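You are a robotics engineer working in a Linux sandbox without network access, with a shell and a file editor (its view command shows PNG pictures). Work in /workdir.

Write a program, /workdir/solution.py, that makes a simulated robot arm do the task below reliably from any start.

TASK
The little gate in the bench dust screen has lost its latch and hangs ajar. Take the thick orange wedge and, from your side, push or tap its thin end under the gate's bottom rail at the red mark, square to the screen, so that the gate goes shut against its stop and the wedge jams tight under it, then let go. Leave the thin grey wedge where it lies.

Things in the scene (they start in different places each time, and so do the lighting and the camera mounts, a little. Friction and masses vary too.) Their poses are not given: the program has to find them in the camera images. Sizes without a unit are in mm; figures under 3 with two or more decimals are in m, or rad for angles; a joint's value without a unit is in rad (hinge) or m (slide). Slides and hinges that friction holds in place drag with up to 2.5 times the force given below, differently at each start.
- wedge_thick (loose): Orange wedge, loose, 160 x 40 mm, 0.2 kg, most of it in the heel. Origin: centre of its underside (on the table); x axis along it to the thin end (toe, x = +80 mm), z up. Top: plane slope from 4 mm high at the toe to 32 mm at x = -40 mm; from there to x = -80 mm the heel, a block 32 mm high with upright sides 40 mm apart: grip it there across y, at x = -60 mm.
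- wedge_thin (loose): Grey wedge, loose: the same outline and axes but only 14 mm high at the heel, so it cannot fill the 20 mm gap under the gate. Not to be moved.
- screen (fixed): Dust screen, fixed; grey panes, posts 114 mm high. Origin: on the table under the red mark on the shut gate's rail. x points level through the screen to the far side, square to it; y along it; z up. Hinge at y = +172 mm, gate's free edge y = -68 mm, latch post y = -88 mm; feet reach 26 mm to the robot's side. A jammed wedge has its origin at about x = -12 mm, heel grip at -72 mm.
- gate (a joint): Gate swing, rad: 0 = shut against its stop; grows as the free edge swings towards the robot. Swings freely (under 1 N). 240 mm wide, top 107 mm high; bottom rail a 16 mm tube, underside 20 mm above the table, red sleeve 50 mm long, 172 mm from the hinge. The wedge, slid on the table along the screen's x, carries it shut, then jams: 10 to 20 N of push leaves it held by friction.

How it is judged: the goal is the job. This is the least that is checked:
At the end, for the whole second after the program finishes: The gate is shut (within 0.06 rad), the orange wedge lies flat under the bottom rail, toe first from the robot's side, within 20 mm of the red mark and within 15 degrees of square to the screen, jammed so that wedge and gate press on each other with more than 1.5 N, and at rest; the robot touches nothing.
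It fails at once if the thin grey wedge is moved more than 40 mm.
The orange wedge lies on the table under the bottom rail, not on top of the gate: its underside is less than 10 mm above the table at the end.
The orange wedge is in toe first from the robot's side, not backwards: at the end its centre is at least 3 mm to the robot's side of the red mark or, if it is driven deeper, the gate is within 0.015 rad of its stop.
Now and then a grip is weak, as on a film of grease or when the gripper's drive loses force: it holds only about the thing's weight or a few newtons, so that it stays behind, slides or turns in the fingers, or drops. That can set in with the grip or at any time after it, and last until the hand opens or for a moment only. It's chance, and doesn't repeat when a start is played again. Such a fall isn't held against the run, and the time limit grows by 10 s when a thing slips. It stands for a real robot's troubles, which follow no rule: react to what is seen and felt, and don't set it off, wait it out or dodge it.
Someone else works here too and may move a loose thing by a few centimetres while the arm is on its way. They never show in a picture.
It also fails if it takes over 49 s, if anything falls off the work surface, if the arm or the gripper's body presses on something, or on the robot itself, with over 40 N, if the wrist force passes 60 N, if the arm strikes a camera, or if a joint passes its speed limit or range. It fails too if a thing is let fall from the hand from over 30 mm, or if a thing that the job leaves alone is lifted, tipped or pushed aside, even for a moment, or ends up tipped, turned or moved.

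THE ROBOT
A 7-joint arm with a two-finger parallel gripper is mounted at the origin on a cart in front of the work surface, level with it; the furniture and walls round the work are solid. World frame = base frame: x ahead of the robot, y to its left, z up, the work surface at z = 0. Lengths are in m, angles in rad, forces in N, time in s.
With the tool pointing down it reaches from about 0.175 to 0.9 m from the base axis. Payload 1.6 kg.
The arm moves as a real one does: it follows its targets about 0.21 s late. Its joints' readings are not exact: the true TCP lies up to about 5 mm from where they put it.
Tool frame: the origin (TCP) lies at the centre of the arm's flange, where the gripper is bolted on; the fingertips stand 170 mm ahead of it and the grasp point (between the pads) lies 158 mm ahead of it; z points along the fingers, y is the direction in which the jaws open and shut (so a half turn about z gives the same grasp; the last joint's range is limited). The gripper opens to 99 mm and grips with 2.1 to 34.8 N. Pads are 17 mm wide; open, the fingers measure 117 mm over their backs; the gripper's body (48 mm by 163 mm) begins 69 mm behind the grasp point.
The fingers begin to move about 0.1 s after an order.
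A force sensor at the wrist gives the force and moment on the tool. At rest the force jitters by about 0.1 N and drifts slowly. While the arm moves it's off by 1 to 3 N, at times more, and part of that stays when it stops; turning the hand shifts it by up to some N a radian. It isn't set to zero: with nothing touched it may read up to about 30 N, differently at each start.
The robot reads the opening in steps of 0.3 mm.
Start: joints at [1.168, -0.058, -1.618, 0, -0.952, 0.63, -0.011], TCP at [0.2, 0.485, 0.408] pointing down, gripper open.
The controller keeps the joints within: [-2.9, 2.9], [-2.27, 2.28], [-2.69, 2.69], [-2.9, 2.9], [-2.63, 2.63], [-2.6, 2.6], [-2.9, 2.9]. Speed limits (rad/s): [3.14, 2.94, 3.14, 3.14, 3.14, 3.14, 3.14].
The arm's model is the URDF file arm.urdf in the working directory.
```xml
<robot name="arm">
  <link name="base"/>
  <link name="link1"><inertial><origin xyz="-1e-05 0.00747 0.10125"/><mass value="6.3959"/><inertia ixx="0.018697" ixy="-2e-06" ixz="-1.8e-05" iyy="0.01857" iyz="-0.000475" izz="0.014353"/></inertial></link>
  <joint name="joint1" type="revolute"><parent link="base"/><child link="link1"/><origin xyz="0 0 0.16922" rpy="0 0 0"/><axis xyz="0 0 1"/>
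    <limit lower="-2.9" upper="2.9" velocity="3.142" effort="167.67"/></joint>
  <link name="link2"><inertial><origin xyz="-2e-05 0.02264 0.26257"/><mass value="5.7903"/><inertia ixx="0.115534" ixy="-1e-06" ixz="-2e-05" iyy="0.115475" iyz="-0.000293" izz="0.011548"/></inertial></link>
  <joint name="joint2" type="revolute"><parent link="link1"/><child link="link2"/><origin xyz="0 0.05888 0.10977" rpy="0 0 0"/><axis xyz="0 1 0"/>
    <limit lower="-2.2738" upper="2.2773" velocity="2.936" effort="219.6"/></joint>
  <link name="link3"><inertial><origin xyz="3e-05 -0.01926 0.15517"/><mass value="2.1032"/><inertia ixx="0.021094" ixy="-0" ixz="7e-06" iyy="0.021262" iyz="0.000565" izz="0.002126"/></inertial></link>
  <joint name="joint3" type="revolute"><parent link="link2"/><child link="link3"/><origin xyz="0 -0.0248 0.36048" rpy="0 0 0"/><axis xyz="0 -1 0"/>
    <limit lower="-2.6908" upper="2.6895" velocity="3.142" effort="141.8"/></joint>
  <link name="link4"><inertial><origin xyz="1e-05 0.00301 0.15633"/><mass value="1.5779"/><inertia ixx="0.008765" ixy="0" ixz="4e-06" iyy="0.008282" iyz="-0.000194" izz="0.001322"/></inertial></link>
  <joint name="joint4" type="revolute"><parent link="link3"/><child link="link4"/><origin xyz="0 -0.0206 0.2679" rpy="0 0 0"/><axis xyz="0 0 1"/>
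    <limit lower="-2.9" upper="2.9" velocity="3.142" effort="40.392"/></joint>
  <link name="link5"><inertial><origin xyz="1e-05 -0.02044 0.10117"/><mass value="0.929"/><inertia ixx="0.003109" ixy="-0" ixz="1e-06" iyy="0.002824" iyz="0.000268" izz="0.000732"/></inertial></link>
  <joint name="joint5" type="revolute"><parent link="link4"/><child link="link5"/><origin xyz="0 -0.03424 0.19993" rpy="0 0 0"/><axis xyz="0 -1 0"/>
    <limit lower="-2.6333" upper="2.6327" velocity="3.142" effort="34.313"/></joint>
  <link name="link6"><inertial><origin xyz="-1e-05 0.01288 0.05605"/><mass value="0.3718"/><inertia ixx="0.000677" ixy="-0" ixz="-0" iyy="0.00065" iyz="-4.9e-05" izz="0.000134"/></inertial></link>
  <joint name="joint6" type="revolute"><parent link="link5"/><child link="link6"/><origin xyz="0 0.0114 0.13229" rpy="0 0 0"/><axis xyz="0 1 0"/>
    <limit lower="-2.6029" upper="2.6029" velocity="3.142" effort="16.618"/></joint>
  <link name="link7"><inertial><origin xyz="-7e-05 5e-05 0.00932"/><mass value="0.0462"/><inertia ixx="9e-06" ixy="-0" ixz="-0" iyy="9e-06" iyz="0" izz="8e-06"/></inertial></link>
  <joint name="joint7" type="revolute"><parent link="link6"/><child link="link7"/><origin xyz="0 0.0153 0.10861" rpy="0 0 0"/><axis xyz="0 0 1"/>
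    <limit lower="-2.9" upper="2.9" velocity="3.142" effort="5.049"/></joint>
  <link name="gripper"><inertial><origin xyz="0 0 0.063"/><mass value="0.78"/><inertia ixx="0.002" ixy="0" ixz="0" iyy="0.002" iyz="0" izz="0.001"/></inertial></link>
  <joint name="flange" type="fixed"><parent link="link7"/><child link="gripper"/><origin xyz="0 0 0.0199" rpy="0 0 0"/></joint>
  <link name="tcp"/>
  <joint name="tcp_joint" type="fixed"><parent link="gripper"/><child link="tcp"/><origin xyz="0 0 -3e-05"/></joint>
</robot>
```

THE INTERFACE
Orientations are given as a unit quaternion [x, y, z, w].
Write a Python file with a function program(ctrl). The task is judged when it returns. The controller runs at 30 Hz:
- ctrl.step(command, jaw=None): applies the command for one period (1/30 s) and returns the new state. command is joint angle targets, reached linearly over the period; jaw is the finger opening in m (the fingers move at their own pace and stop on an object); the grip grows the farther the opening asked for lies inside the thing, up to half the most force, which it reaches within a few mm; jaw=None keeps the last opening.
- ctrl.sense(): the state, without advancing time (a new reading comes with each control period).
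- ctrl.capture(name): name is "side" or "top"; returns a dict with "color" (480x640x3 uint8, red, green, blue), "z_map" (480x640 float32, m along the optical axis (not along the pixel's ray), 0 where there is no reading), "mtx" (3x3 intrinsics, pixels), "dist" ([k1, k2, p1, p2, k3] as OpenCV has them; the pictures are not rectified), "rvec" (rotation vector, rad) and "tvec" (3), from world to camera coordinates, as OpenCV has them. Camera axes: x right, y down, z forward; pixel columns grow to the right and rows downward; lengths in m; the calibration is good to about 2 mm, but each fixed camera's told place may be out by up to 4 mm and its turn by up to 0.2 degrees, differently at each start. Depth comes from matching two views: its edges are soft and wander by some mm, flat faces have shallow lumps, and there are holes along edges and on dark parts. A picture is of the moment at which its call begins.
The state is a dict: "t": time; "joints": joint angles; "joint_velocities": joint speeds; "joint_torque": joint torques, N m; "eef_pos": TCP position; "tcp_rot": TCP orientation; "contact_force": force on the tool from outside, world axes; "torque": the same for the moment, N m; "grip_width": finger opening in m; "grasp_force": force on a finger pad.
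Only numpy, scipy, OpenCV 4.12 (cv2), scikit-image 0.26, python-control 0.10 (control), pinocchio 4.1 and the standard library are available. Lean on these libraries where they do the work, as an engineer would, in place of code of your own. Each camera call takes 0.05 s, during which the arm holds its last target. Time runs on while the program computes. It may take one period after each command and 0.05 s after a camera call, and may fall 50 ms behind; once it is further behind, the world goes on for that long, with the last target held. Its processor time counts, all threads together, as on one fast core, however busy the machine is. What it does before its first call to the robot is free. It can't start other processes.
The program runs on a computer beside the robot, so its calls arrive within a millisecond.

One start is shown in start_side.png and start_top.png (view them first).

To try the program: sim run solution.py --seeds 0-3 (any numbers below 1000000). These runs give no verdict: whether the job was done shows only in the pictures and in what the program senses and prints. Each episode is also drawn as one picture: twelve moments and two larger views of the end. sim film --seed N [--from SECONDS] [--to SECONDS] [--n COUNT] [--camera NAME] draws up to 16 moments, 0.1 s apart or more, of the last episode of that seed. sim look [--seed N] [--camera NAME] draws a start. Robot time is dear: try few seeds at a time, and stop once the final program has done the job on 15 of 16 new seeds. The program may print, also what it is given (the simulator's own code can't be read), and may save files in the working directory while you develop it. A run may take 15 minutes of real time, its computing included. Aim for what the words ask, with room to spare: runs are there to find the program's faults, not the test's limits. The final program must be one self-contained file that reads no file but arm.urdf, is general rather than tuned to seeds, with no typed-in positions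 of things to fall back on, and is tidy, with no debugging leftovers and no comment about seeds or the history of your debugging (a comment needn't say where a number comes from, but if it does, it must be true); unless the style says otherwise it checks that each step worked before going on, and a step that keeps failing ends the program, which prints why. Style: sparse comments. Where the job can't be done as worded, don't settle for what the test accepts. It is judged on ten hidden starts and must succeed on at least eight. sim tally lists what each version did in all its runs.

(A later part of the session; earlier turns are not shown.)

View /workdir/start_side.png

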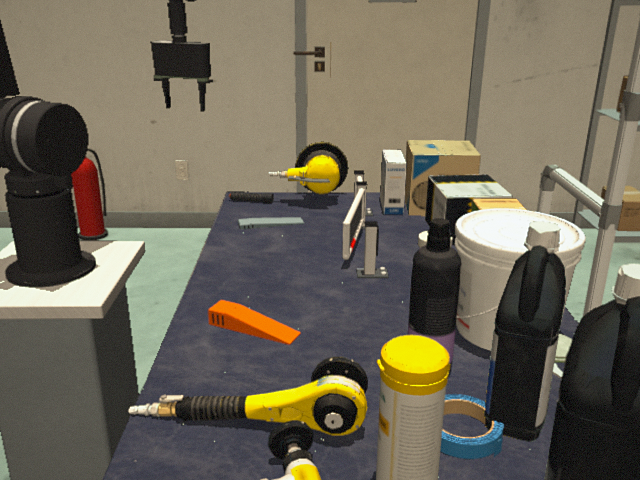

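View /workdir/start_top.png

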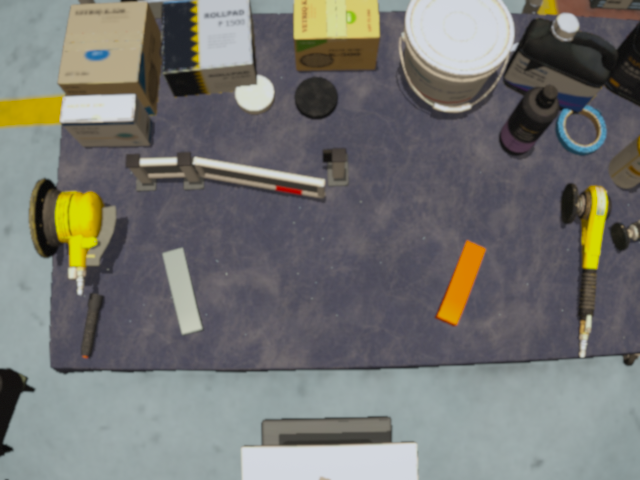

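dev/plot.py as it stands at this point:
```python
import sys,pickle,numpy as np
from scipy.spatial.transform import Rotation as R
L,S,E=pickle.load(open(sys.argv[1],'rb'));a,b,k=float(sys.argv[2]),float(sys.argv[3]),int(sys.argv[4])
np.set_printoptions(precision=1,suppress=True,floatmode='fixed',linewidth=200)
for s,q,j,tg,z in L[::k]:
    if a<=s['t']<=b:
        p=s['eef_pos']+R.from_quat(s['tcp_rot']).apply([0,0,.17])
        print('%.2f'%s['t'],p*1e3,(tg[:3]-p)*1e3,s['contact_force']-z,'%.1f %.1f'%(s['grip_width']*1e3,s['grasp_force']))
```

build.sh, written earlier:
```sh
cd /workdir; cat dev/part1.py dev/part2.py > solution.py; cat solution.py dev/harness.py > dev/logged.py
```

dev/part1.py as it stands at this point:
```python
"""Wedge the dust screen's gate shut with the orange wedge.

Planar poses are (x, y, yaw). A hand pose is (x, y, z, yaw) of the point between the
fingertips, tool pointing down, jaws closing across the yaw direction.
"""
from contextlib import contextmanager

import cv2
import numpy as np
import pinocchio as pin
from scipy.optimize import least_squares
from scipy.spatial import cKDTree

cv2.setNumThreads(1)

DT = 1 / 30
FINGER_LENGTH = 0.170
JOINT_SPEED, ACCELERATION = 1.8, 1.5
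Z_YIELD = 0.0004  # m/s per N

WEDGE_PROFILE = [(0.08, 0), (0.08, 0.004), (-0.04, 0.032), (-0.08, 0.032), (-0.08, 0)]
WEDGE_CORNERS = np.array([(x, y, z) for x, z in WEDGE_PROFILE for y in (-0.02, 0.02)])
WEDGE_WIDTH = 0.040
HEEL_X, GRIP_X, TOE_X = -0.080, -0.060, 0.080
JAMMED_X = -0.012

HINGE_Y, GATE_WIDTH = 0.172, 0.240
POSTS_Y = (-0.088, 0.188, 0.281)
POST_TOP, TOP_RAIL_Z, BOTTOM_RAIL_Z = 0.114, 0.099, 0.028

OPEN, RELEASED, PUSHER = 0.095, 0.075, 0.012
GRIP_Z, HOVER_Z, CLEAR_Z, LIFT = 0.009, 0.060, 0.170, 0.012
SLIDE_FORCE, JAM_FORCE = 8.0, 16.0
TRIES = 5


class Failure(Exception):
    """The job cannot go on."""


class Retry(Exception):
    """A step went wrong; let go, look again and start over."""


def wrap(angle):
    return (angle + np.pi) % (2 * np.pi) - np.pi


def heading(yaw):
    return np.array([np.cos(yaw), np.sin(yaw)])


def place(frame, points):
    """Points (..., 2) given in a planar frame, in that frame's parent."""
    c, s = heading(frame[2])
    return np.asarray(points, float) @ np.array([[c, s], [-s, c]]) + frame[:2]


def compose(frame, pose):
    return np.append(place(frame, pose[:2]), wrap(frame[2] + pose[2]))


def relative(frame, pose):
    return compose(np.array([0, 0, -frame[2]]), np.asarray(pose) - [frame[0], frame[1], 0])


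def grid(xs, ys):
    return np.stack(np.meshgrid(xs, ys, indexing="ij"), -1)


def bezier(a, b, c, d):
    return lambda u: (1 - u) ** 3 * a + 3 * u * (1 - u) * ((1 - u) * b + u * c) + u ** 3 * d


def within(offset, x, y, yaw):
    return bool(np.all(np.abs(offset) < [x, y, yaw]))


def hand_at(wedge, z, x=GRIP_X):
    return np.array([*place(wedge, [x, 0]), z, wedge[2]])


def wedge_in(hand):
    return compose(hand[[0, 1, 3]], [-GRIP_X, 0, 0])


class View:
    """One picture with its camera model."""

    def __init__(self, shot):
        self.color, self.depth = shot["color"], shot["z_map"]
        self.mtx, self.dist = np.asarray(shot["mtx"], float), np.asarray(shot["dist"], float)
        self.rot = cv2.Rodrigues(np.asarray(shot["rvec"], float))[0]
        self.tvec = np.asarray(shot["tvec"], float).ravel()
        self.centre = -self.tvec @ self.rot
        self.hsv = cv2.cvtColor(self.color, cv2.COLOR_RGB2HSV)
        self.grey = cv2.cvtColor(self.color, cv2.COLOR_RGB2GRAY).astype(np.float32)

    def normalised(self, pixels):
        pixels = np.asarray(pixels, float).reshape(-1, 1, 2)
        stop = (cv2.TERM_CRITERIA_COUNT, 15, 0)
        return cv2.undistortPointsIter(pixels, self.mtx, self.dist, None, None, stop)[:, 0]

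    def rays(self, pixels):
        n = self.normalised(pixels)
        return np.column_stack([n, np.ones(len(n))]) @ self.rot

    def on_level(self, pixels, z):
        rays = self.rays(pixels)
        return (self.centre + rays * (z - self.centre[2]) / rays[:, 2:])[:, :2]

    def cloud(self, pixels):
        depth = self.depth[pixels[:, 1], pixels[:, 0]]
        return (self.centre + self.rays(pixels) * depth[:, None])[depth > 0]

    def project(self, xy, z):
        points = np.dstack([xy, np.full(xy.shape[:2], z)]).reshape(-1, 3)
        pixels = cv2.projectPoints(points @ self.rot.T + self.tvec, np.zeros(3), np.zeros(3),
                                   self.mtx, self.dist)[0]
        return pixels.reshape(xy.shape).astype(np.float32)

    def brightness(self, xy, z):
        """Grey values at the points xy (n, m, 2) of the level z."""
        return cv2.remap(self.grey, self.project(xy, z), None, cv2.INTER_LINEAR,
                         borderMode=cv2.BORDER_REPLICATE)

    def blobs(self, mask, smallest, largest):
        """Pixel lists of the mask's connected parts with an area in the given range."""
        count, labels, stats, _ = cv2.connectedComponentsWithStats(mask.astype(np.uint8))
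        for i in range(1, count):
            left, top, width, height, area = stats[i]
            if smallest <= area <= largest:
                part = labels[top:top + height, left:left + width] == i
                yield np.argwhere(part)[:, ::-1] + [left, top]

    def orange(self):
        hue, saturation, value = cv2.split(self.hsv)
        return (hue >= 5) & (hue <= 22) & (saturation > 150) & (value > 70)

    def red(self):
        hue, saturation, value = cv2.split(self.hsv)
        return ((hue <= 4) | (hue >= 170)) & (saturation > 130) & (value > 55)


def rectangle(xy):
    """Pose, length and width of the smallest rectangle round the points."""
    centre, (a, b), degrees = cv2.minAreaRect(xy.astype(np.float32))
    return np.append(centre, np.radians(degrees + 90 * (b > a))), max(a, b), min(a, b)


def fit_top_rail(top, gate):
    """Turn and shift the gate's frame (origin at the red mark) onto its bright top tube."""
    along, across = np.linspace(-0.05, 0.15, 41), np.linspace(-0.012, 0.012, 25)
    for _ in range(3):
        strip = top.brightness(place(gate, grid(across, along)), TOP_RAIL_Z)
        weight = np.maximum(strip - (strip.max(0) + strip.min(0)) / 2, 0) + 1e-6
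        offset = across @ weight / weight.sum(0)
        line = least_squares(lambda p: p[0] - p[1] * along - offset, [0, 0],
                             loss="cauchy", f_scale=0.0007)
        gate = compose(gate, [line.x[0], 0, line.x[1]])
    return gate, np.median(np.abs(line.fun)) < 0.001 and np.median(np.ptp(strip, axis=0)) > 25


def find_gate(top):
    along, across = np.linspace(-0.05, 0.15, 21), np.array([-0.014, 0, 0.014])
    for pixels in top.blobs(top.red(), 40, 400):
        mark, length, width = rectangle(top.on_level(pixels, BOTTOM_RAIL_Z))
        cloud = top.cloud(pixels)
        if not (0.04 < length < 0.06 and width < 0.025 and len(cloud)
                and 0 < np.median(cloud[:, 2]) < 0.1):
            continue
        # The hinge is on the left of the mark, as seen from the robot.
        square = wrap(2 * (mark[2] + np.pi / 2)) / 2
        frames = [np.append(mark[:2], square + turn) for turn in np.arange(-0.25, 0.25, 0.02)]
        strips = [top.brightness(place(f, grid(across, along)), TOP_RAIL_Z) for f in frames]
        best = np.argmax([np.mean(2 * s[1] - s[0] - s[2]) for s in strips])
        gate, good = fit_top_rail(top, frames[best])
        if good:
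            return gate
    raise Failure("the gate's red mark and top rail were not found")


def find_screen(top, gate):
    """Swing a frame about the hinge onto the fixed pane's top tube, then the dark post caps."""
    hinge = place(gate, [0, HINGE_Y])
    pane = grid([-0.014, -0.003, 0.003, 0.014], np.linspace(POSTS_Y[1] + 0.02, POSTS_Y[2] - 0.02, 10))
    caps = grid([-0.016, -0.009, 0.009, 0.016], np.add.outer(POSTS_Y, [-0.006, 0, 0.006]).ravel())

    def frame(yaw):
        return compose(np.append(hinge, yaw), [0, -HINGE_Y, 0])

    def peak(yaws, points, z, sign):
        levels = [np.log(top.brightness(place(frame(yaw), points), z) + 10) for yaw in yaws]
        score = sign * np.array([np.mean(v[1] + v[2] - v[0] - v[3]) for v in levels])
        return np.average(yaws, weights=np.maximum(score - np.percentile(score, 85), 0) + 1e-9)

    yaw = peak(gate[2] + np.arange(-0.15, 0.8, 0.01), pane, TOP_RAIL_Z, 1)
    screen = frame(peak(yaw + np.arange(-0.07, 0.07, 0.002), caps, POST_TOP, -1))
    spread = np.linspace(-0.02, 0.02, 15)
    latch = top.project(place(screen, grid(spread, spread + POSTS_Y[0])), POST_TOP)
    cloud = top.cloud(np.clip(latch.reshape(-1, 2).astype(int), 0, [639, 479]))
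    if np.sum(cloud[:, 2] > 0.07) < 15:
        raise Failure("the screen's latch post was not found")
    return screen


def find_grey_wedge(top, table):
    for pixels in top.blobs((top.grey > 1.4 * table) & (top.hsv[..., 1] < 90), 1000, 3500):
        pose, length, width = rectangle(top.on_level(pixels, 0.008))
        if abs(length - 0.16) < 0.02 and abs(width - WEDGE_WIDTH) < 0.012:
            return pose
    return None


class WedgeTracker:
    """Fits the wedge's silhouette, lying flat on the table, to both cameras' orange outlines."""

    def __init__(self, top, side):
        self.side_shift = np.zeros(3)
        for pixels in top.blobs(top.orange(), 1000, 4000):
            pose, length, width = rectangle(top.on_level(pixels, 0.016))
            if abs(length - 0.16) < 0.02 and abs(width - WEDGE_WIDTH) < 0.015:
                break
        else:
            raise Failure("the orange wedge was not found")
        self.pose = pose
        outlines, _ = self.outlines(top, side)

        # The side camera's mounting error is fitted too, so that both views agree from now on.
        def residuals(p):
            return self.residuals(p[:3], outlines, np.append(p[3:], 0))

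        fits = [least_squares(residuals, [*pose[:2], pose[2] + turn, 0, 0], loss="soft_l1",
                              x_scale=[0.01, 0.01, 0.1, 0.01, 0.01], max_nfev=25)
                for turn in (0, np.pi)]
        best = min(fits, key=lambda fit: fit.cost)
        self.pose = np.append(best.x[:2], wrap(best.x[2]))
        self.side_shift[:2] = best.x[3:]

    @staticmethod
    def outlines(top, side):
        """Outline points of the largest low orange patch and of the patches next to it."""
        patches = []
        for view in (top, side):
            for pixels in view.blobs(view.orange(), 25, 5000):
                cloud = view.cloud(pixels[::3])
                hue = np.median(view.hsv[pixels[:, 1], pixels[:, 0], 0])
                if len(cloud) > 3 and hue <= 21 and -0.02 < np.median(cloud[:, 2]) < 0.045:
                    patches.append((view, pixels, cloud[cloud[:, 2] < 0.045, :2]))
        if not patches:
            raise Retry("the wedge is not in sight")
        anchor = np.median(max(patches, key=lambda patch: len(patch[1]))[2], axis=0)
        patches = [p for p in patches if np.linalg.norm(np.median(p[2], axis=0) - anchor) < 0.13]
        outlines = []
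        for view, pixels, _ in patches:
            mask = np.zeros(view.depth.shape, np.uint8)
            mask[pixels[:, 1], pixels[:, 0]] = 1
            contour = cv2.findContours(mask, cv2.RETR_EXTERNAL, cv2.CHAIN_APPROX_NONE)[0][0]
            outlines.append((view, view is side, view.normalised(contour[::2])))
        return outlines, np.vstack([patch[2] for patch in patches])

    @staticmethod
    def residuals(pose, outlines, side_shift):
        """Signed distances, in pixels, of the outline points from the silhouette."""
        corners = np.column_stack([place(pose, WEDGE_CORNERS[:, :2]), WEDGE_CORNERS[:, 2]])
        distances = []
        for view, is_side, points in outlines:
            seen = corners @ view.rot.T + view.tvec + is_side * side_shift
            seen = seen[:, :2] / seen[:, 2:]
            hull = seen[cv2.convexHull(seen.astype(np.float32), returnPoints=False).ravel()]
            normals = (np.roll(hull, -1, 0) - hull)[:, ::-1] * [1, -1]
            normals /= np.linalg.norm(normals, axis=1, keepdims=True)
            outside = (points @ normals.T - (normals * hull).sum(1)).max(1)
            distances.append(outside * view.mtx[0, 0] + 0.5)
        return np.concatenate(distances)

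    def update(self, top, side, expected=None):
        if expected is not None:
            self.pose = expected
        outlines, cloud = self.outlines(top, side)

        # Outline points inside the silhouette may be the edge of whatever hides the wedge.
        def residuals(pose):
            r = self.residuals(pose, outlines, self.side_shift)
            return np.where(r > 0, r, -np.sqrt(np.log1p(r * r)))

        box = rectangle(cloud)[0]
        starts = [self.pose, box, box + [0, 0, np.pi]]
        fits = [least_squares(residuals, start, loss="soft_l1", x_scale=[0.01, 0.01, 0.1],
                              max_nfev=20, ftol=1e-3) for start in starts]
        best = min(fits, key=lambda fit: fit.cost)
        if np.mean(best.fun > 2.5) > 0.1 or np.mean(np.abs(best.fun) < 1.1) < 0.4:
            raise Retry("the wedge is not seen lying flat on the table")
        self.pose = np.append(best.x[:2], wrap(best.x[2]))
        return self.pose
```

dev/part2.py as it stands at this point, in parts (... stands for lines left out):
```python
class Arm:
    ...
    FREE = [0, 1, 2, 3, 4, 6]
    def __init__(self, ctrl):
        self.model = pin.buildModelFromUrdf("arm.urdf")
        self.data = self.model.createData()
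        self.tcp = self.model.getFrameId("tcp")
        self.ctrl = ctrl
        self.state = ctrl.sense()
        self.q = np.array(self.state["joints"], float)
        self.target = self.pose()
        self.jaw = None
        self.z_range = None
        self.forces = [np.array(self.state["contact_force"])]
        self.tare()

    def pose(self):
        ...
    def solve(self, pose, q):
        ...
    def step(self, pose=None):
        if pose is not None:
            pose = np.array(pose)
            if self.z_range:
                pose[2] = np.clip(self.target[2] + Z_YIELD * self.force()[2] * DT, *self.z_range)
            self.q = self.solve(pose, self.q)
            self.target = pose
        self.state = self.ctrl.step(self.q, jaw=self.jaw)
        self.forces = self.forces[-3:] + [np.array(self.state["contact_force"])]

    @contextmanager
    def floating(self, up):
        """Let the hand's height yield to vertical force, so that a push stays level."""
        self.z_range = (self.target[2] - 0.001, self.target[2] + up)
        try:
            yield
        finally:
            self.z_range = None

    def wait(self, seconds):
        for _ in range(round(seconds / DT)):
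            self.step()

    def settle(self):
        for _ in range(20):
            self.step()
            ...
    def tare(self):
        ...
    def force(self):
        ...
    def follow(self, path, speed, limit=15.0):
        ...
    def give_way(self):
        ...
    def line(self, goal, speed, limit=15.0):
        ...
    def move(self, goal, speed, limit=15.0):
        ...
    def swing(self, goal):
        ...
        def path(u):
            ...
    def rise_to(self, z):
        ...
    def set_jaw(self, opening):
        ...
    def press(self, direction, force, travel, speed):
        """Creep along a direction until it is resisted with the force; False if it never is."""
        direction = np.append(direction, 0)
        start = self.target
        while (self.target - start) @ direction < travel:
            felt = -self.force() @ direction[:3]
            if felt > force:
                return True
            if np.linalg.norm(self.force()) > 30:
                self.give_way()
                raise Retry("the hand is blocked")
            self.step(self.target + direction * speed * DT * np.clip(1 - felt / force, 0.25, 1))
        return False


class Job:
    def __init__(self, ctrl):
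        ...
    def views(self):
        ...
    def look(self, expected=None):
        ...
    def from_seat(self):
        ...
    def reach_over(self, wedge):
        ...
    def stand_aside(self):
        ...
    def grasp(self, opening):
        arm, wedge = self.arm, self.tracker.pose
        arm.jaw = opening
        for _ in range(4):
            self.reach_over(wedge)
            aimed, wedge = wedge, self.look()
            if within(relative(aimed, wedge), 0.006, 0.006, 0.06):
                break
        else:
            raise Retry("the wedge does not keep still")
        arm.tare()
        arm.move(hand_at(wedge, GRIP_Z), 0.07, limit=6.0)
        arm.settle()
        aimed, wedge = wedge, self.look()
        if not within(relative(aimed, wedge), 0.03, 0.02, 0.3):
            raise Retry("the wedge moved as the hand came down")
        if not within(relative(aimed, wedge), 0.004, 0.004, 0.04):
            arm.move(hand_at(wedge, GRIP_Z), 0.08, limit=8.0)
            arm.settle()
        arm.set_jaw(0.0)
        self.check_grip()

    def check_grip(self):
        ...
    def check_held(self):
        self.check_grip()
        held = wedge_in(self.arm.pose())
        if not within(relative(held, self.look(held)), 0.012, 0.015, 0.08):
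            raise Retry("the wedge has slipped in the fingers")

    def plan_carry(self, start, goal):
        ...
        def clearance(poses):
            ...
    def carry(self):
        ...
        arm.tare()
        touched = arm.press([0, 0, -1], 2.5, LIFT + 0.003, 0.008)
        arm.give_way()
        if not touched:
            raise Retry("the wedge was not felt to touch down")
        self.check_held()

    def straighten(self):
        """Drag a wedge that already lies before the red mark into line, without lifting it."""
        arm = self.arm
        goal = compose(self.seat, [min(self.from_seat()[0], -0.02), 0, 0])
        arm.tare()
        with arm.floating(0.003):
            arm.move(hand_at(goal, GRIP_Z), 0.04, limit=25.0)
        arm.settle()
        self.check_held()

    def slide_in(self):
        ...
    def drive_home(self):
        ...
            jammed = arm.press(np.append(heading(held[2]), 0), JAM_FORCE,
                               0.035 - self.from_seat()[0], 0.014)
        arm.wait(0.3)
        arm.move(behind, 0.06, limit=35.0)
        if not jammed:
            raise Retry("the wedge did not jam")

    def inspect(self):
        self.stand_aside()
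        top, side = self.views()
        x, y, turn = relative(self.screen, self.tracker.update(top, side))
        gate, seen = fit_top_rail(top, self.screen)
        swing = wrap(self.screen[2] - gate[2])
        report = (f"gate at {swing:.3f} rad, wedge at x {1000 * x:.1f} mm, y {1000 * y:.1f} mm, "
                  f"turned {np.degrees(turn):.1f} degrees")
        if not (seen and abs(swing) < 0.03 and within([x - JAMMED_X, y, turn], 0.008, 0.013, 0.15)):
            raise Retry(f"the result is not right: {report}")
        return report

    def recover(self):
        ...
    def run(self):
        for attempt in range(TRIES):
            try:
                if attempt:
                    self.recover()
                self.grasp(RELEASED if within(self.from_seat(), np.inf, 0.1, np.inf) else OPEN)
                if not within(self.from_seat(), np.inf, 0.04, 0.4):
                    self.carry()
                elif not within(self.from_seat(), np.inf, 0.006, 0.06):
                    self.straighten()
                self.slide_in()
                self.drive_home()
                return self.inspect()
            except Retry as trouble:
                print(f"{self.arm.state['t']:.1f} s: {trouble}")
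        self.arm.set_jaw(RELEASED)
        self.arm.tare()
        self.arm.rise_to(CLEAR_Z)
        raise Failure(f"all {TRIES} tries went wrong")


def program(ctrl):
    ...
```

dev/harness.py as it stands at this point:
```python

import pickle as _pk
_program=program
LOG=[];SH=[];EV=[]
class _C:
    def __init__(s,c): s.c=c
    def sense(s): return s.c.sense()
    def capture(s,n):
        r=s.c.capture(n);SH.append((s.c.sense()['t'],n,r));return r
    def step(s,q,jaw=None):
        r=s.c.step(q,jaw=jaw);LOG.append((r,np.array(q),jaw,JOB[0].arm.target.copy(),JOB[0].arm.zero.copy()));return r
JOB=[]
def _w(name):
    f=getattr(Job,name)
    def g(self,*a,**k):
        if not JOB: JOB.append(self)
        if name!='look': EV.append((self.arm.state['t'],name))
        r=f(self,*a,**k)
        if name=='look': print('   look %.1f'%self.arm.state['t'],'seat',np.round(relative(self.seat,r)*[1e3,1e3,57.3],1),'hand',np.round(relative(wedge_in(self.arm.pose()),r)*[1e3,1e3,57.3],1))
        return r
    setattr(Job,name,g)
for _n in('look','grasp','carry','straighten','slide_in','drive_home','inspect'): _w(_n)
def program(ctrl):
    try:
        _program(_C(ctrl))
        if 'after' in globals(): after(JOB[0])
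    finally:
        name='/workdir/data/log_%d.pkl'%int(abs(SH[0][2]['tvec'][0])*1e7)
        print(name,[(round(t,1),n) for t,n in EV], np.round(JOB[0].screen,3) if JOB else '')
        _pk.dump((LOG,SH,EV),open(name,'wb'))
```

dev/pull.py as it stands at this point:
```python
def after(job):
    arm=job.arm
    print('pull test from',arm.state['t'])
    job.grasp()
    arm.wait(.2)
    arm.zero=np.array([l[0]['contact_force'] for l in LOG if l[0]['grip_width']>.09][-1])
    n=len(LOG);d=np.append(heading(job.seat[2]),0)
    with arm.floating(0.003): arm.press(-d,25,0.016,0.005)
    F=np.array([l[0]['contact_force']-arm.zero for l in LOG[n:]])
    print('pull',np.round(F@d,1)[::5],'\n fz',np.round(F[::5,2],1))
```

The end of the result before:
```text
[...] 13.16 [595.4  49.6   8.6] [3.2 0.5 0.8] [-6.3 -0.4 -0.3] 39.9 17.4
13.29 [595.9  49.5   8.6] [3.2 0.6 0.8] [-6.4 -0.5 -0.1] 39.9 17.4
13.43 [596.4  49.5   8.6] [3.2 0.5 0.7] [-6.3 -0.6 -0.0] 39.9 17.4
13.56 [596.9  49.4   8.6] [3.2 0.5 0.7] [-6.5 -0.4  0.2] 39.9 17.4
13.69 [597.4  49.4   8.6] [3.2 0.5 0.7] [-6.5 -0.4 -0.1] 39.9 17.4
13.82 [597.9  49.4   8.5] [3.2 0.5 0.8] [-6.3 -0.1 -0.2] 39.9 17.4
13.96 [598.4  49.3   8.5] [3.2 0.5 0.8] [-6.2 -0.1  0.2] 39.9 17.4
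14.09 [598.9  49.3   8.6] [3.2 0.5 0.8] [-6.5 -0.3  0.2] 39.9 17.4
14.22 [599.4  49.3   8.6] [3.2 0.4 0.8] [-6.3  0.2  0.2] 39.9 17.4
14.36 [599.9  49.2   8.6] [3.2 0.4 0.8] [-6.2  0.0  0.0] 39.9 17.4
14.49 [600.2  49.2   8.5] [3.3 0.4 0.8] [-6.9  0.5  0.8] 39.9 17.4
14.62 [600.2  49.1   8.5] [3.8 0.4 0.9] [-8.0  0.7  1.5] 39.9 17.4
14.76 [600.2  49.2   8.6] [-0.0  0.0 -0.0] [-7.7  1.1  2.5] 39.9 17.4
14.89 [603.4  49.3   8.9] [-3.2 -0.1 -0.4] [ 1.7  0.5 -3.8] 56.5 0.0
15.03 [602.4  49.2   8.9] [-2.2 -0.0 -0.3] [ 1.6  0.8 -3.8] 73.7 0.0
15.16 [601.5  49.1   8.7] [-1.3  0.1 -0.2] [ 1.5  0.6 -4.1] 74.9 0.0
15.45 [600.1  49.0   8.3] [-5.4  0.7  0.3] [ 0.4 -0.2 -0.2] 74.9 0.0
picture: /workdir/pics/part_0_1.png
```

```bash
cd /workdir; python3 - <<'E'
s=open('dev/part1.py').read()
s=s.replace('''Z_YIELD = 0.0004  # m/s per N
''','''Z_YIELD = 0.0004  # m/s of rise per N of upward force
Z_SAG = 0.00018  # m that the fingertips sink per N of outward push
''')
s=s.replace("SLIDE_FORCE, JAM_FORCE = 8.0, 16.0","SLIDE_FORCE, JAM_FORCE = 17.0, 15.5")
open('dev/part1.py','w').write(s)
s=open('dev/part2.py').read()
s=s.replace("self.z_range = None\n        self.forces","self.level, self.rise = None, 0.0\n        self.forces")
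s=s.replace('''            if self.z_range:
                pose[2] = np.clip(self.target[2] + Z_YIELD * self.force()[2] * DT, *self.z_range)
''','''            if self.level is not None:
                force = self.force()
                outward = max(0, -force[:2] @ pose[:2] / np.linalg.norm(pose[:2]))
                self.rise = np.clip(self.rise + Z_YIELD * force[2] * DT, 0, 0.006)
                pose[2] = self.target[2] + 0.5 * (self.level + self.rise + Z_SAG * outward - self.target[2])
''')
a=s.index('    @contextmanager');b=s.index('    def wait')
s=s[:a]+'''    @contextmanager
    def floating(self, level):
        """Keep a push at this level, rising as needed so as not to bear down on the table."""
        self.level, self.rise = level, 0.0
        try:
            yield
        finally:
            self.level = None

'''+s[b:]
s=s.replace("np.clip(1 - felt / force, 0.25, 1)","np.clip(1 - felt / force, 0.35, 1)")
a=s.index('    def straighten');b=s.index('    def inspect')
s=s[:a]+'''    def hand_for(self, wedge, z):
        """The hand pose that puts the wedge at this pose, as it was last seen to be held."""
        hand = relative(self.tracker.pose, self.arm.pose()[[0, 1, 3]])
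        return np.insert(compose(wedge, hand), 2, z)

    def straighten(self):
        """Drag a wedge that already lies before the red mark into line."""
        arm = self.arm
        goal = compose(self.seat, [min(self.from_seat()[0], -0.02), 0, 0])
        with arm.floating(arm.target[2] + SKIM):
            arm.move(hand_at(goal, GRIP_Z), 0.04, limit=25.0)
        arm.settle()
        self.check_held()

    def slide_in(self):
        """Slide the held wedge under the rail, swinging the gate shut, to just short of the jam."""
        arm, forward = self.arm, heading(self.seat[2])
        start = arm.target
        goal = self.hand_for(compose(self.seat, [-0.005, 0, 0]), start[2])
        distance = (goal - start)[:2] @ forward
        ahead = np.append(forward, [0, 0])
        correction = np.append(goal[:3] - start[:3], wrap(goal[3] - start[3])) - distance * ahead
        speed = advance = 0.0
        with arm.floating(start[2] + SKIM):
            while advance < distance + 0.02:
                to_go = (goal - arm.pose())[:2] @ forward
                felt = -arm.force()[:2] @ forward
                if to_go < 0.001 or felt > SLIDE_FORCE or np.linalg.norm(arm.force()) > 30:
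                    break
                wanted = min(0.07 * (1 - felt / SLIDE_FORCE), 2 * to_go)
                speed = min(speed + 0.2 * DT, max(wanted, 0.012))
                advance += speed * DT
                arm.step(start + advance * ahead + min(advance / 0.04, 1) * correction)
        arm.give_way()
        arm.set_jaw(RELEASED)
        self.look(wedge_in(arm.pose()))
        if not within(self.from_seat(), 0.04, 0.013, 0.15):
            raise Retry("the wedge did not slide straight in")

    def drive_home(self):
        """Push on the back of the heel, which leaves the wedge free to lie flat as it jams."""
        arm = self.arm
        line = np.append(arm.target[:2], self.seat[2])
        heel = HEEL_X + relative(line, self.tracker.pose)[0]
        behind = hand_at(line, GRIP_Z, heel - 0.028)
        arm.tare()
        arm.move(behind, 0.15)
        arm.wait(0.1)
        arm.set_jaw(PUSHER)
        if arm.state["grip_width"] > PUSHER + 0.005:
            raise Retry("the fingers did not close behind the heel")
        arm.tare()
        with arm.floating(GRIP_Z):
            jammed = arm.press(np.append(heading(line[2]), 0), JAM_FORCE,
                               0.045 - self.from_seat()[0], 0.02)
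        arm.wait(0.3)
        arm.move(behind, 0.08, limit=35.0)
        if not jammed:
            raise Retry("the wedge did not jam")

'''+s[b:]
s=s.replace("0.012, 0.015, 0.08)","0.012, 0.015, 0.15)").replace("np.inf, 0.006, 0.06):\n                    self.straighten","np.inf, 0.010, 0.12):\n                    self.straighten").replace("0.008, 0.013, 0.15)","0.008, 0.014, 0.17)")
s=s.replace('''        arm.set_jaw(0.0)
        self.check_grip()
''','''        arm.set_jaw(0.0)
        self.check_held()
''')
open('dev/part2.py','w').write(s)
s=open('dev/harness.py').read()
s=s.replace("SH.append((s.c.sense()['t'],n,r))","len(SH)<24 and SH.append((s.c.sense()['t'],n,dict(r,z_map=r['z_map'].astype('f2'))))")
open('dev/harness.py','w').write(s)
E
sed -i 's/^GRIP_Z, HOVER_Z.*/GRIP_Z, HOVER_Z, CLEAR_Z = 0.009, 0.060, 0.170\nLIFT, SKIM = 0.012, 0.0008/' dev/part1.py
sed -i 's/job.grasp()/job.grasp(RELEASED)/; s/arm.floating(0.003)/arm.floating(GRIP_Z-.001)/' dev/pull.py
sh dev/build.sh; sim run dev/pulled.py --seeds 1-3; python3 dev/plot.py data/log_104447.pkl 9 19 4
```

```text
seed 1: ran (29.26 s, 0.66 s of it while the program computed)
  peaks (forces smoothed over 0.04 s; joint_speed as a share of its limit): {'wrist_N': 17.39, 'joint_speed': 0.41}
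  printed:
       look 3.2 seat [-261.3 -299.5  -17. ] hand [-0.7 -0.1  0.1]
       look 4.7 seat [-261.3 -299.5  -17.1] hand [-0.1  0.  -0. ]
       look 5.3 seat [-260.7 -298.6  -17.2] hand [ 0.2  1.2 -0.2]
       look 9.4 seat [-155.5    3.5   -1.2] hand [ 3.   3.5 -1.2]
       look 12.8 seat [-4.5 -0.4  0.6] hand [ 3.5  3.  -0.6]
    Done: gate at -0.004 rad, wedge at x -11.6 mm, y -0.5 mm, turned -0.2 degrees
    pull test from 19.725
       look 21.7 seat [ 0.5 -0.5  0.7] hand [-0.6 -0.6  0.8]
       look 23.2 seat [ 0.2 -0.4 -0.3] hand [-0.4  0.1 -0.9]
       look 23.7 seat [ 0.5  0.5 -1.3] hand [ 0.3  1.7 -1.9]
    pull [-1.8 -3.  -0.8  2.1  5.4  6.5  7.2  7.5  7.2  7.2  6.9  6.7  6.1  5.3
      3.9  3.7  3.9  3.6  3.5  2.8  2.1  1.1  0.4] 
     fz [ 3.   8.7  5.3  2.  -1.9 -2.8 -2.7 -2.  -1.4 -1.  -0.4  0.3  0.9  1.2
      3.7  4.1  4.9  4.7  3.8  2.6  1.1 -0.2 -1.5]
    /workdir/data/log_104447.pkl [(0.0, 'grasp'), (5.3, 'carry'), (9.4, 'slide_in'), (12.8, 'drive_home'), (17.3, 'inspect'), (19.7, 'grasp')] [0.644 0.067 0.212]
seed 2: ran (28.92 s, 0.49 s of it while the program computed)
  peaks (forces smoothed over 0.04 s; joint_speed as a share of its limit): {'wrist_N': 17.53, 'joint_speed': 0.42}; upsets: ['wedge_thick was moved 19 mm at 2.1 s']
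  printed:
       look 3.0 seat [-117.  -260.   -13.4] hand [18.4 -1.6  0.2]
       look 3.8 seat [-117.  -260.   -13.5] hand [ 0.9  0.1 -0. ]
       look 5.4 seat [-117.4 -260.2  -13.2] hand [-0.6 -0.2  0.3]
       look 5.9 seat [-117.2 -260.6  -13.3] hand [ 0.  -0.6  0.2]
       look 9.8 seat [-152.6    0.4    0. ] hand [0.2 0.4 0. ]
       look 13.1 seat [-5.9  1.9  0.7] hand [-0.5  2.2  0.7]
    Done: gate at -0.004 rad, wedge at x -11.3 mm, y 0.8 mm, turned 0.2 degrees
    pull test from 19.7083
       look 21.5 seat [-1.2  2.5  1.3] hand [-2.4  0.9  1. ]
       look 23.0 seat [-0.6  2.5  0.9] hand [ 0.4 -0.  -0.4]
       look 23.6 seat [-1.3  2.6  0.9] hand [ 0.   0.4 -0.3]
    pull [-2.  -2.5 -0.5  2.5  6.1  6.2  6.   5.7  5.9  5.3  3.2  3.4  3.9  3.8
      3.4  2.7  2.3  1.6  1.   0.4  0.3  0.1] 
     fz [ 2.9  7.3  5.   1.6 -2.  -2.4 -1.5 -1.1 -0.5 -0.   3.2  3.2  3.3  3.4
      2.8  1.8  0.8 -0.1 -0.8 -1.8 -2.  -2. ]
    /workdir/data/log_208628.pkl [(0.0, 'grasp'), (5.9, 'carry'), (9.8, 'slide_in'), (13.1, 'drive_home'), (17.3, 'inspect'), (19.7, 'grasp')] [ 0.627 -0.034 -0.2  ]
seed 3: ran (30.38 s, 0.42 s of it while the program computed)
  peaks (forces smoothed over 0.04 s; joint_speed as a share of its limit): {'wrist_N': 18.5, 'joint_speed': 0.41}; upsets: ['wedge_thick was moved 25 mm at 1.7 s']
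  printed:
       look 3.0 seat [-165.3 -212.1  -20.9] hand [-19.9  15.2   0.6]
       look 3.8 seat [-165.2 -211.9  -21.1] hand [-0.7  0.6 -0.2]
       look 5.4 seat [-165.7 -211.9  -20.8] hand [-0.7 -0.1  0.3]
       look 6.1 seat [-166.  -216.1  -19. ] hand [ 0.9 -4.3  2.1]
       look 9.6 seat [-150.4   -5.2    2.8] hand [-0.9 -5.2  2.8]
       look 13.0 seat [-3.9 -1.7  1.8] hand [ 0.1 -7.   4.5]
    Done: gate at -0.003 rad, wedge at x -11.6 mm, y 3.2 mm, turned -0.8 degrees
    pull test from 19.6917
       look 21.5 seat [ 0.4 -0.6  2.9] hand [-0.7 -4.2  3.6]
       look 22.3 seat [ 0.4 -0.9  2.6] hand [ 0.1 -0.3 -0.3]
       look 23.8 seat [ 0.4 -0.6  2.2] hand [-0.3  0.4 -0.3]
       look 24.4 seat [ 0.2 -2.4  7. ] hand [ 1.9 -5.5  4.5]
    pull [-5.2 -4.4 -1.3  0.4  1.4  2.7  3.8  5.2  6.5  7.4  8.1  8.3  9.2 10.1
     10.3 10.6  9.9  9.2  9.4  8.8  8.5  8.2  7.7  7.8  7.3  7.6] 
     fz [ 9.2  6.2  1.4  0.   0.1 -0.5 -1.6 -2.7 -3.8 -3.8 -3.6 -2.7 -3.1 -3.9
     -4.1 -4.4 -4.1 -4.  -3.5 -3.2 -3.  -2.7 -1.9 -2.1 -1.6 -1.8]
    /workdir/data/log_10863.pkl [(0.0, 'grasp'), (6.1, 'carry'), (9.6, 'slide_in'), (13.0, 'drive_home'), (17.3, 'inspect'), (19.7, 'grasp')] [ 0.609 -0.048  0.04 ]
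seed 1 drawn, picture: /workdir/pics/film_19_1.png
seed 2 drawn, picture: /workdir/pics/film_19_2.png
seed 3 drawn, picture: /workdir/pics/film_19_3.png
3 run
9.01 [418.9  18.1  12.2] [ 0.0  0.0 -1.5] [ 0.0  0.0 -0.2] 39.9 17.4
9.14 [419.0  18.1  11.1] [-0.0  0.0 -1.5] [ 0.3 -0.0  0.3] 39.9 17.4
9.28 [418.9  18.1  10.1] [ 0.0  0.0 -1.4] [0.2 0.2 0.1] 39.9 17.4
9.41 [419.0  18.1   9.2] [-0.0  0.0 -1.5] [-1.3  0.0  6.3] 39.9 17.4
9.64 [419.0  18.1   9.2] [1.3 0.1 1.2] [-1.6 -0.3  6.6] 39.9 17.4
9.78 [419.5  18.2   9.4] [5.7 0.5 1.1] [-0.3 -0.1  0.3] 39.9 17.4
9.91 [423.3  18.5  10.4] [10.2  0.9  0.2] [-0.2  0.0 -0.1] 39.9 17.4
10.04 [430.2  19.1  10.6] [12.6  1.2 -0.0] [ 0.8 -0.2  0.4] 39.9 17.4
10.18 [438.8  19.9  10.3] [13.8  1.3  0.3] [0.4 0.4 0.4] 39.9 17.4
10.31 [448.1  20.8  10.2] [13.9  1.6  0.3] [ 1.0 -0.5  0.1] 39.9 17.4
10.44 [457.6  21.9  10.4] [13.8  2.5  0.2] [ 0.2 -0.1  0.8] 39.9 17.4
10.57 [467.1  23.6  10.6] [13.6  2.8  0.0] [ 0.2  0.1 -0.5] 39.9 17.4
10.71 [476.5  25.6  10.7] [13.5  2.9 -0.1] [ 0.2 -0.4  0.6] 39.9 17.4
10.84 [485.8  27.6  10.7] [13.3  2.9 -0.1] [-0.3  0.6  0.4] 39.9 17.4
10.97 [495.0  29.5  10.6] [13.3  2.9 -0.1] [ 0.5 -0.1  0.6] 39.9 17.4
11.11 [504.6  31.5  10.8] [12.9  2.8 -0.1] [-0.1 -0.1  0.2] 39.9 17.4
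11.24 [513.7  33.5  10.8] [12.9  2.8 -0.2] [0.1 0.5 0.2] 39.9 17.4
11.38 [521.9  35.4  10.4] [13.7  2.9  0.3] [-0.3 -0.1 -0.6] 39.9 17.4
11.51 [531.0  37.3  10.3] [13.4  2.9  0.3] [-0.2 -1.5 -2.1] 39.9 17.4
11.64 [540.0  39.1  10.4] [12.9  2.8  0.2] [-0.7 -2.0 -1.9] 39.9 17.4
11.78 [548.6  41.0  10.4] [10.7  2.4  0.1] [-0.6 -1.6 -2.3] 39.9 17.4
11.91 [555.8  42.5  10.3] [7.6 1.7 0.1] [-0.5 -1.2 -1.6] 39.9 17.4
12.04 [561.0  43.7  10.3] [ 4.9  1.1 -0.1] [ 0.1 -1.4 -2.1] 39.9 17.4
12.18 [564.3  44.5  10.2] [ 3.2  0.6 -0.2] [-0.5 -1.0 -2.2] 39.9 17.4
12.31 [566.5  45.0  10.2] [ 2.6  0.5 -0.2] [-0.3 -0.8 -2.0] 39.9 17.4
12.44 [567.6  45.2  10.2] [-1.1 -0.2  0.0] [-0.0 -0.7 -1.9] 39.9 17.4
12.57 [568.2  45.2  11.2] [-1.7 -0.3 -1.0] [0.3 0.2 2.2] 64.5 0.0
12.71 [567.6  45.2  11.1] [-1.1 -0.3 -0.9] [ 0.1 -0.0  2.4] 74.3 0.0
12.99 [566.8  45.2  10.6] [-1.0 -0.4 -0.4] [ 0.3  0.0 -0.2] 74.9 0.0
13.12 [565.7  45.1  10.1] [-11.8  -2.9  -0.2] [0.8 0.5 0.0] 74.9 0.0
13.26 [557.3  43.4   8.9] [-21.2  -5.0   0.5] [ 1.3  0.7 -0.8] 74.9 0.0
13.39 [542.3  40.1   9.1] [-18.0  -4.2  -0.0] [-0.1  0.6 -0.9] 74.9 0.0
13.53 [530.0  37.4  10.0] [-6.4 -1.7 -1.0] [-0.1 -0.2 -1.0] 74.9 0.0
13.66 [526.0  36.3  10.3] [-2.4 -0.6 -1.3] [ 0.5 -0.1 -0.3] 71.8 0.0
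13.79 [524.5  36.0   9.1] [-0.9 -0.2 -0.1] [ 0.6  0.0 -0.8] 41.4 0.0
13.93 [523.7  35.8   8.5] [-0.1 -0.1  0.5] [ 0.2  0.2 -0.7] 15.0 0.0
14.06 [523.5  35.8   8.5] [ 0.1 -0.1  0.5] [ 0.3  0.1 -0.6] 12.3 0.0
14.19 [523.6  35.8   8.7] [2.6 0.5 0.3] [-0.0 -0.0  0.3] 12.0 0.0
14.32 [525.2  35.9   9.1] [ 3.5  1.0 -0.0] [-0.4  0.0  0.4] 12.0 0.0
14.46 [528.2  36.2   9.2] [ 3.2  1.3 -0.2] [-0.3  0.3 -0.1] 12.0 0.0
14.59 [530.3  36.8   9.0] [3.6 1.1 0.1] [-0.1  0.1  0.1] 12.0 0.0
14.72 [532.8  37.6   9.0] [3.7 0.9 0.1] [-0.2 -0.2  0.3] 12.0 0.0
14.86 [535.4  38.2   9.0] [3.7 0.8 0.0] [-0.1 -0.1  0.6] 12.0 0.0
14.99 [537.9  38.8   9.1] [3.7 0.8 0.1] [-0.1 -0.3  0.5] 12.0 0.0
15.12 [540.5  39.4   9.1] [3.8 0.8 0.1] [-0.3 -0.5  0.5] 12.0 0.0
15.26 [541.9  39.9   9.0] [4.6 0.8 0.6] [-2.4 -0.3  1.4] 12.0 1.0
15.39 [543.8  40.3   9.0] [4.9 0.9 0.8] [-5.1 -1.8  4.0] 12.0 2.6
15.53 [545.5  40.6   9.0] [5.0 0.9 1.1] [-6.9 -2.2  4.1] 12.0 3.5
15.66 [545.5  40.7   9.0] [6.2 1.1 2.0] [-9.8 -3.2  4.4] 12.0 4.9
15.79 [545.6  40.7   9.1] [7.1 1.3 2.5] [-11.0  -3.8   3.0] 12.0 5.7
15.93 [545.7  40.8   9.2] [7.9 1.4 2.8] [-11.9  -4.0   1.4] 12.0 6.1
16.06 [545.7  40.9   9.2] [8.8 1.5 3.0] [-12.8  -4.6   0.8] 12.0 6.5
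16.19 [545.7  40.8   9.2] [9.8 1.7 3.3] [-14.1  -5.1   1.4] 12.0 7.2
16.32 [545.7  40.9   9.2] [10.7  1.9  3.6] [-15.1  -5.2   1.6] 12.0 7.8
16.46 [545.7  40.9   9.2] [10.6  1.8  3.5] [-16.3  -5.8   2.0] 12.0 8.4
16.59 [545.7  41.0   9.2] [10.6  1.8  3.5] [-16.7  -5.8   2.3] 12.0 8.6
16.73 [545.7  40.9   9.3] [8.4 1.4 3.3] [-16.8  -5.7   2.2] 12.0 8.6
16.86 [545.7  40.9   9.2] [ 0.6 -0.3  2.4] [-12.4  -5.4   0.4] 12.0 6.5
16.99 [545.7  40.9   9.4] [-9.6 -2.5  1.1] [-2.9 -0.9 -2.0] 12.0 1.2
17.12 [542.3  40.0  11.2] [-14.9  -3.4  -1.8] [0.1 0.2 0.4] 12.0 0.0
17.26 [532.7  37.8  10.9] [-9.1 -2.1 -1.9] [-0.6 -0.8 -0.1] 12.0 0.0
17.39 [526.6  36.4  10.4] [-3.0 -0.7  7.0] [-0.3 -0.6 -0.5] 12.0 0.0
17.52 [523.7  35.9  14.5] [-0.2 -0.1 24.5] [ 0.1 -0.1 -0.3] 12.0 0.0
17.66 [522.8  35.8  30.3] [ 0.8 -0.0 38.6] [-0.7  0.0 -0.5] 12.0 0.0
17.79 [523.9  35.8  56.6] [-0.3 -0.1 45.4] [ 0.2 -0.3 -0.3] 12.0 0.0
17.93 [524.7  35.9  87.8] [-1.1 -0.1 45.3] [0.5 0.5 0.2] 12.0 0.0
18.06 [525.3  35.9 119.3] [-1.7 -0.1 38.0] [0.5 0.8 0.5] 12.0 0.0
18.19 [525.6  35.9 146.2] [-2.1 -0.1 23.3] [0.7 0.1 1.5] 12.0 0.0
18.32 [525.6  35.9 163.0] [-5.4 10.5  7.0] [ 0.3 -0.2  1.0] 12.0 0.0
18.46 [521.8  43.4 167.4] [-16.3  43.0   2.6] [ 0.2 -1.5  0.5] 12.0 0.0
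18.59 [511.0  72.7 168.2] [-32.5  68.5   1.8] [-0.2 -0.2 -0.2] 12.0 0.0
18.73 [490.1 119.5 168.9] [-47.6  75.9   1.1] [ 0.9 -2.2  1.3] 12.0 0.0
18.86 [459.2 172.0 169.5] [-54.7  66.9   0.5] [-0.1  0.8  1.4] 12.0 0.0
18.99 [423.2 218.8 169.9] [-50.5  49.3   0.1] [-1.1  1.1 -0.5] 12.0 0.0
```

```bash
cd /workdir; rm data/log_*; sim run dev/logged.py --seeds 6-13
```

```text
seed 6: ran (20.71 s, 0.47 s of it while the program computed)
  peaks (forces smoothed over 0.04 s; joint_speed as a share of its limit): {'wrist_N': 17.76, 'joint_speed': 0.32}
  printed:
       look 2.3 seat [-191.   287.9   -5.7] hand [-0.6 -0.8  0.7]
       look 3.8 seat [-191.5  288.2   -5.6] hand [-0.7  0.1  0.1]
       look 4.4 seat [-192.1  289.3   -5.5] hand [-1.2  1.4  0.2]
       look 8.7 seat [-167.4   -2.8   -0.6] hand [ 0.4 -2.8 -0.6]
       look 12.3 seat [-6.6  1.8  0.7] hand [-1.7 -1.1  0.1]
    Done: gate at -0.002 rad, wedge at x -12.8 mm, y 0.6 mm, turned 0.2 degrees
    /workdir/data/log_318386.pkl [(0.0, 'grasp'), (4.4, 'carry'), (8.7, 'slide_in'), (12.3, 'drive_home'), (16.8, 'inspect')] [ 0.651 -0.03  -0.059]
seed 7: ran (21.19 s, 0.42 s of it while the program computed)
  peaks (forces smoothed over 0.04 s; joint_speed as a share of its limit): {'wrist_N': 17.6, 'joint_speed': 0.4}
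  printed:
       look 3.0 seat [-146.4 -343.4   26.7] hand [-0.8 -0.1  0.4]
       look 4.6 seat [-146.4 -343.3   26.4] hand [-0.1  0.2 -0.3]
       look 5.1 seat [-144.9 -345.3   28.6] hand [ 0.7 -2.7  1.9]
       look 9.7 seat [-140.1    1.4    2.5] hand [2.8 1.4 2.4]
       look 12.9 seat [-5.1 -0.1 -0.4] hand [2.6 1.4 2. ]
    Done: gate at -0.002 rad, wedge at x -12.1 mm, y 2.7 mm, turned 0.2 degrees
    /workdir/data/log_65574.pkl [(0.0, 'grasp'), (5.1, 'carry'), (9.7, 'slide_in'), (12.9, 'drive_home'), (17.1, 'inspect')] [ 0.659  0.055 -0.131]
seed 8: ran (20.25 s, 0.22 s of it while the program computed)
  peaks (forces smoothed over 0.04 s; joint_speed as a share of its limit): {'wrist_N': 17.4, 'joint_speed': 0.34}; upsets: ['wedge_thick was moved 16 mm at 1.3 s']
  printed:
       look 2.0 seat [-121.5  221.5  -12.4] hand [ 6.7 12.3  2.7]
       look 2.8 seat [-121.3  221.7  -12.9] hand [ 0.5  0.7 -0.4]
       look 4.3 seat [-120.9  221.4  -12.9] hand [ 0.3 -0.3 -0. ]
       look 4.9 seat [-121.   220.8  -11.6] hand [ 0.3 -1.   1.2]
       look 8.8 seat [-130.6   -3.3   -1.1] hand [-0.1 -3.3 -1.1]
       look 11.9 seat [-4.6  0.9  0.3] hand [-0.1 -2.5 -0.8]
    Done: gate at -0.004 rad, wedge at x -11.1 mm, y 0.6 mm, turned -0.0 degrees
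    /workdir/data/log_497755.pkl [(0.0, 'grasp'), (4.9, 'carry'), (8.8, 'slide_in'), (11.9, 'drive_home'), (16.4, 'inspect')] [0.629 0.067 0.134]
seed 9: stopped at 49.00 s: out of time (49.0 s, 0.47 s of it while the program computed)
  peaks (forces smoothed over 0.04 s; joint_speed as a share of its limit): {'wrist_N': 18.3, 'joint_speed': 0.28}; upsets: ['wedge_thick was moved 22 mm at 1.5 s']
  printed:
       look 2.3 seat [-186.4  350.7   14.7] hand [-22.6  -1.7   0.6]
       look 3.1 seat [-185.9  349.7   15.4] hand [-0.6 -1.1  0.8]
       look 4.6 seat [-185.7  349.3   14.4] hand [-0.1 -0.5 -1. ]
       look 5.2 seat [-185.3  347.7   14.9] hand [ 0.  -2.1 -0.5]
       look 9.5 seat [-169.8   -3.3    0.9] hand [-0.3 -3.3  0.9]
       look 13.9 seat [-5.9  0.1 -0.3] hand [-1.5 -4.5  0.6]
    20.2 s: the result is not right: gate at 0.035 rad, wedge at x -18.5 mm, y 2.5 mm, turned -1.3 degrees
       look 21.1 seat [-6.5  2.5 -1.3] hand [  46.7 -379.7  -22.9]
       look 22.9 seat [-6.   0.1 -0.8] hand [-0.3 -3.   0.4]
       look 24.4 seat [-6.1  0.2  0.4] hand [-0.3  0.1  1.2]
       look 24.9 seat [-6.4 -0.4  1.8] hand [ 0.4 -1.9  2.6]
       look 26.7 seat [-6.  -0.7  1. ] hand [-0.1 -1.8  2.3]
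    33.1 s: the result is not right: gate at 0.035 rad, wedge at x -18.4 mm, y 1.0 mm, turned -0.0 degrees
       look 33.8 seat [-6.4  1.  -0. ] hand [  46.3 -381.1  -21.7]
       look 35.7 seat [-5.8 -1.1  0.6] hand [-0.3 -2.7  0.6]
       look 37.2 seat [-6.1 -0.7  1.3] hand [-0.4  0.4  0.6]
       look 37.7 seat [-6.5 -1.8  2.9] hand [ 0.1 -2.6  2.3]
       look 39.4 seat [-6.1 -2.4  2.9] hand [-0.4 -2.8  3.1]
    45.8 s: the result is not right: gate at 0.035 rad, wedge at x -18.3 mm, y -0.2 mm, turned 1.1 degrees
       look 46.6 seat [-6.3 -0.1  1.1] hand [  45.9 -382.3  -20.5]
       look 48.4 seat [-5.4 -2.5  1.8] hand [ 0.  -3.   0.6]
    /workdir/data/log_183183.pkl [(0.0, 'grasp'), (5.2, 'carry'), (9.5, 'slide_in'), (13.9, 'drive_home'), (17.7, 'inspect'), (21.1, 'grasp'), (24.9, 'slide_in'), (26.7, 'drive_home'), (30.6, 'inspect'), (33.8, 'grasp'), (37.7, 'slide_in'), (39.4, 'drive_home'), (43.3, 'inspect'), (46.6, 'grasp')] [ 0.692 -0.035  0.167]
seed 10: ran (21.32 s, 0.65 s of it while the program computed)
  peaks (forces smoothed over 0.04 s; joint_speed as a share of its limit): {'wrist_N': 17.5, 'joint_speed': 0.46}
  printed:
       look 3.1 seat [-202.  -228.5   30.1] hand [-0.5  0.   0.2]
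       look 4.6 seat [-202.  -228.4   29.8] hand [-0.1  0.2 -0.2]
       look 5.2 seat [-201.7 -229.2   30.6] hand [ 0.1 -1.   0.5]
       look 9.3 seat [-155.1    1.9    0.2] hand [1.6 1.9 0.2]
       look 12.7 seat [-6.  -0.9  0.5] hand [0.7 0.9 0.6]
    Done: gate at -0.004 rad, wedge at x -11.9 mm, y -0.4 mm, turned 0.1 degrees
    /workdir/data/log_506329.pkl [(0.0, 'grasp'), (5.2, 'carry'), (9.3, 'slide_in'), (12.7, 'drive_home'), (17.2, 'inspect')] [ 0.687 -0.048 -0.174]
seed 11: ran (19.72 s, 0.28 s of it while the program computed)
  peaks (forces smoothed over 0.04 s; joint_speed as a share of its limit): {'wrist_N': 17.56, 'joint_speed': 0.42}
  printed:
       look 2.0 seat [-238.9  240.6   -7.9] hand [ 0.4 -1.2  0.2]
       look 3.5 seat [-238.6  240.6   -8.3] hand [ 0.3 -0.1 -0.4]
       look 4.1 seat [-238.5  240.    -8.2] hand [ 0.4 -0.6 -0.3]
       look 8.1 seat [-133.2   -2.5    0.3] hand [ 0.6 -2.5  0.3]
       look 11.3 seat [-5.   1.  -0.4] hand [ 0.4 -1.4 -0. ]
    Done: gate at -0.007 rad, wedge at x -11.8 mm, y 0.6 mm, turned 0.2 degrees
    /workdir/data/log_11256.pkl [(0.0, 'grasp'), (4.1, 'carry'), (8.1, 'slide_in'), (11.3, 'drive_home'), (15.9, 'inspect')] [ 0.607 -0.007 -0.231]
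seed 12: ran (20.51 s, 0.38 s of it while the program computed)
  peaks (forces smoothed over 0.04 s; joint_speed as a share of its limit): {'wrist_N': 17.63, 'joint_speed': 0.41}
  printed:
       look 3.0 seat [-101.8 -326.8  -12.8] hand [-0.6 -0.6  0.2]
       look 4.5 seat [-102.  -326.7  -12.9] hand [-0.4  0.  -0.1]
       look 5.2 seat [-101.9 -326.3  -12.9] hand [-0.2  0.5 -0.1]
       look 9.4 seat [-133.     1.5    0.6] hand [1.  1.5 0.6]
       look 12.4 seat [-5.4  0.2 -1. ] hand [ 0.7  1.8 -0.3]
    Done: gate at -0.003 rad, wedge at x -12.5 mm, y 1.3 mm, turned -0.1 degrees
    /workdir/data/log_77244.pkl [(0.0, 'grasp'), (5.2, 'carry'), (9.4, 'slide_in'), (12.4, 'drive_home'), (16.7, 'inspect')] [ 0.624  0.064 -0.158]
seed 13: ran (21.17 s, 0.14 s of it while the program computed)
  peaks (forces smoothed over 0.04 s; joint_speed as a share of its limit): {'wrist_N': 17.5, 'joint_speed': 0.41}; upsets: ['wedge_thick was moved 32 mm at 1.7 s']
  printed:
       look 2.8 seat [-185.6 -337.4  -21.4] hand [ -2.8 -32.7   0.3]
       look 3.7 seat [-185.7 -337.5  -21.3] hand [-0.2 -0.6  0.1]
       look 5.2 seat [-185.5 -337.5  -21.5] hand [-0.   0.  -0.1]
       look 5.8 seat [-186.  -338.4  -21.3] hand [-0.1 -0.9  0. ]
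       look 10.0 seat [-142.3   -0.6    0.8] hand [ 0.3 -0.6  0.8]
       look 13.2 seat [-4.3 -0.9 -1.1] hand [ 1.  -1.5 -0.3]
    Done: gate at -0.002 rad, wedge at x -12.0 mm, y 2.0 mm, turned -0.1 degrees
    /workdir/data/log_236129.pkl [(0.0, 'grasp'), (5.8, 'carry'), (10.0, 'slide_in'), (13.2, 'drive_home'), (17.3, 'inspect')] [ 0.681  0.049 -0.117]
seed 6 drawn, picture: /workdir/pics/film_27_6.png
seed 7 drawn, picture: /workdir/pics/film_27_7.png
seed 8 drawn, picture: /workdir/pics/film_27_8.png
seed 9 drawn, picture: /workdir/pics/film_27_9.png
seed 10 drawn, picture: /workdir/pics/film_27_10.png
seed 11 drawn, picture: /workdir/pics/film_27_11.png
seed 12 drawn, picture: /workdir/pics/film_27_12.png
seed 13 drawn, picture: /workdir/pics/film_27_13.png
8 run
```

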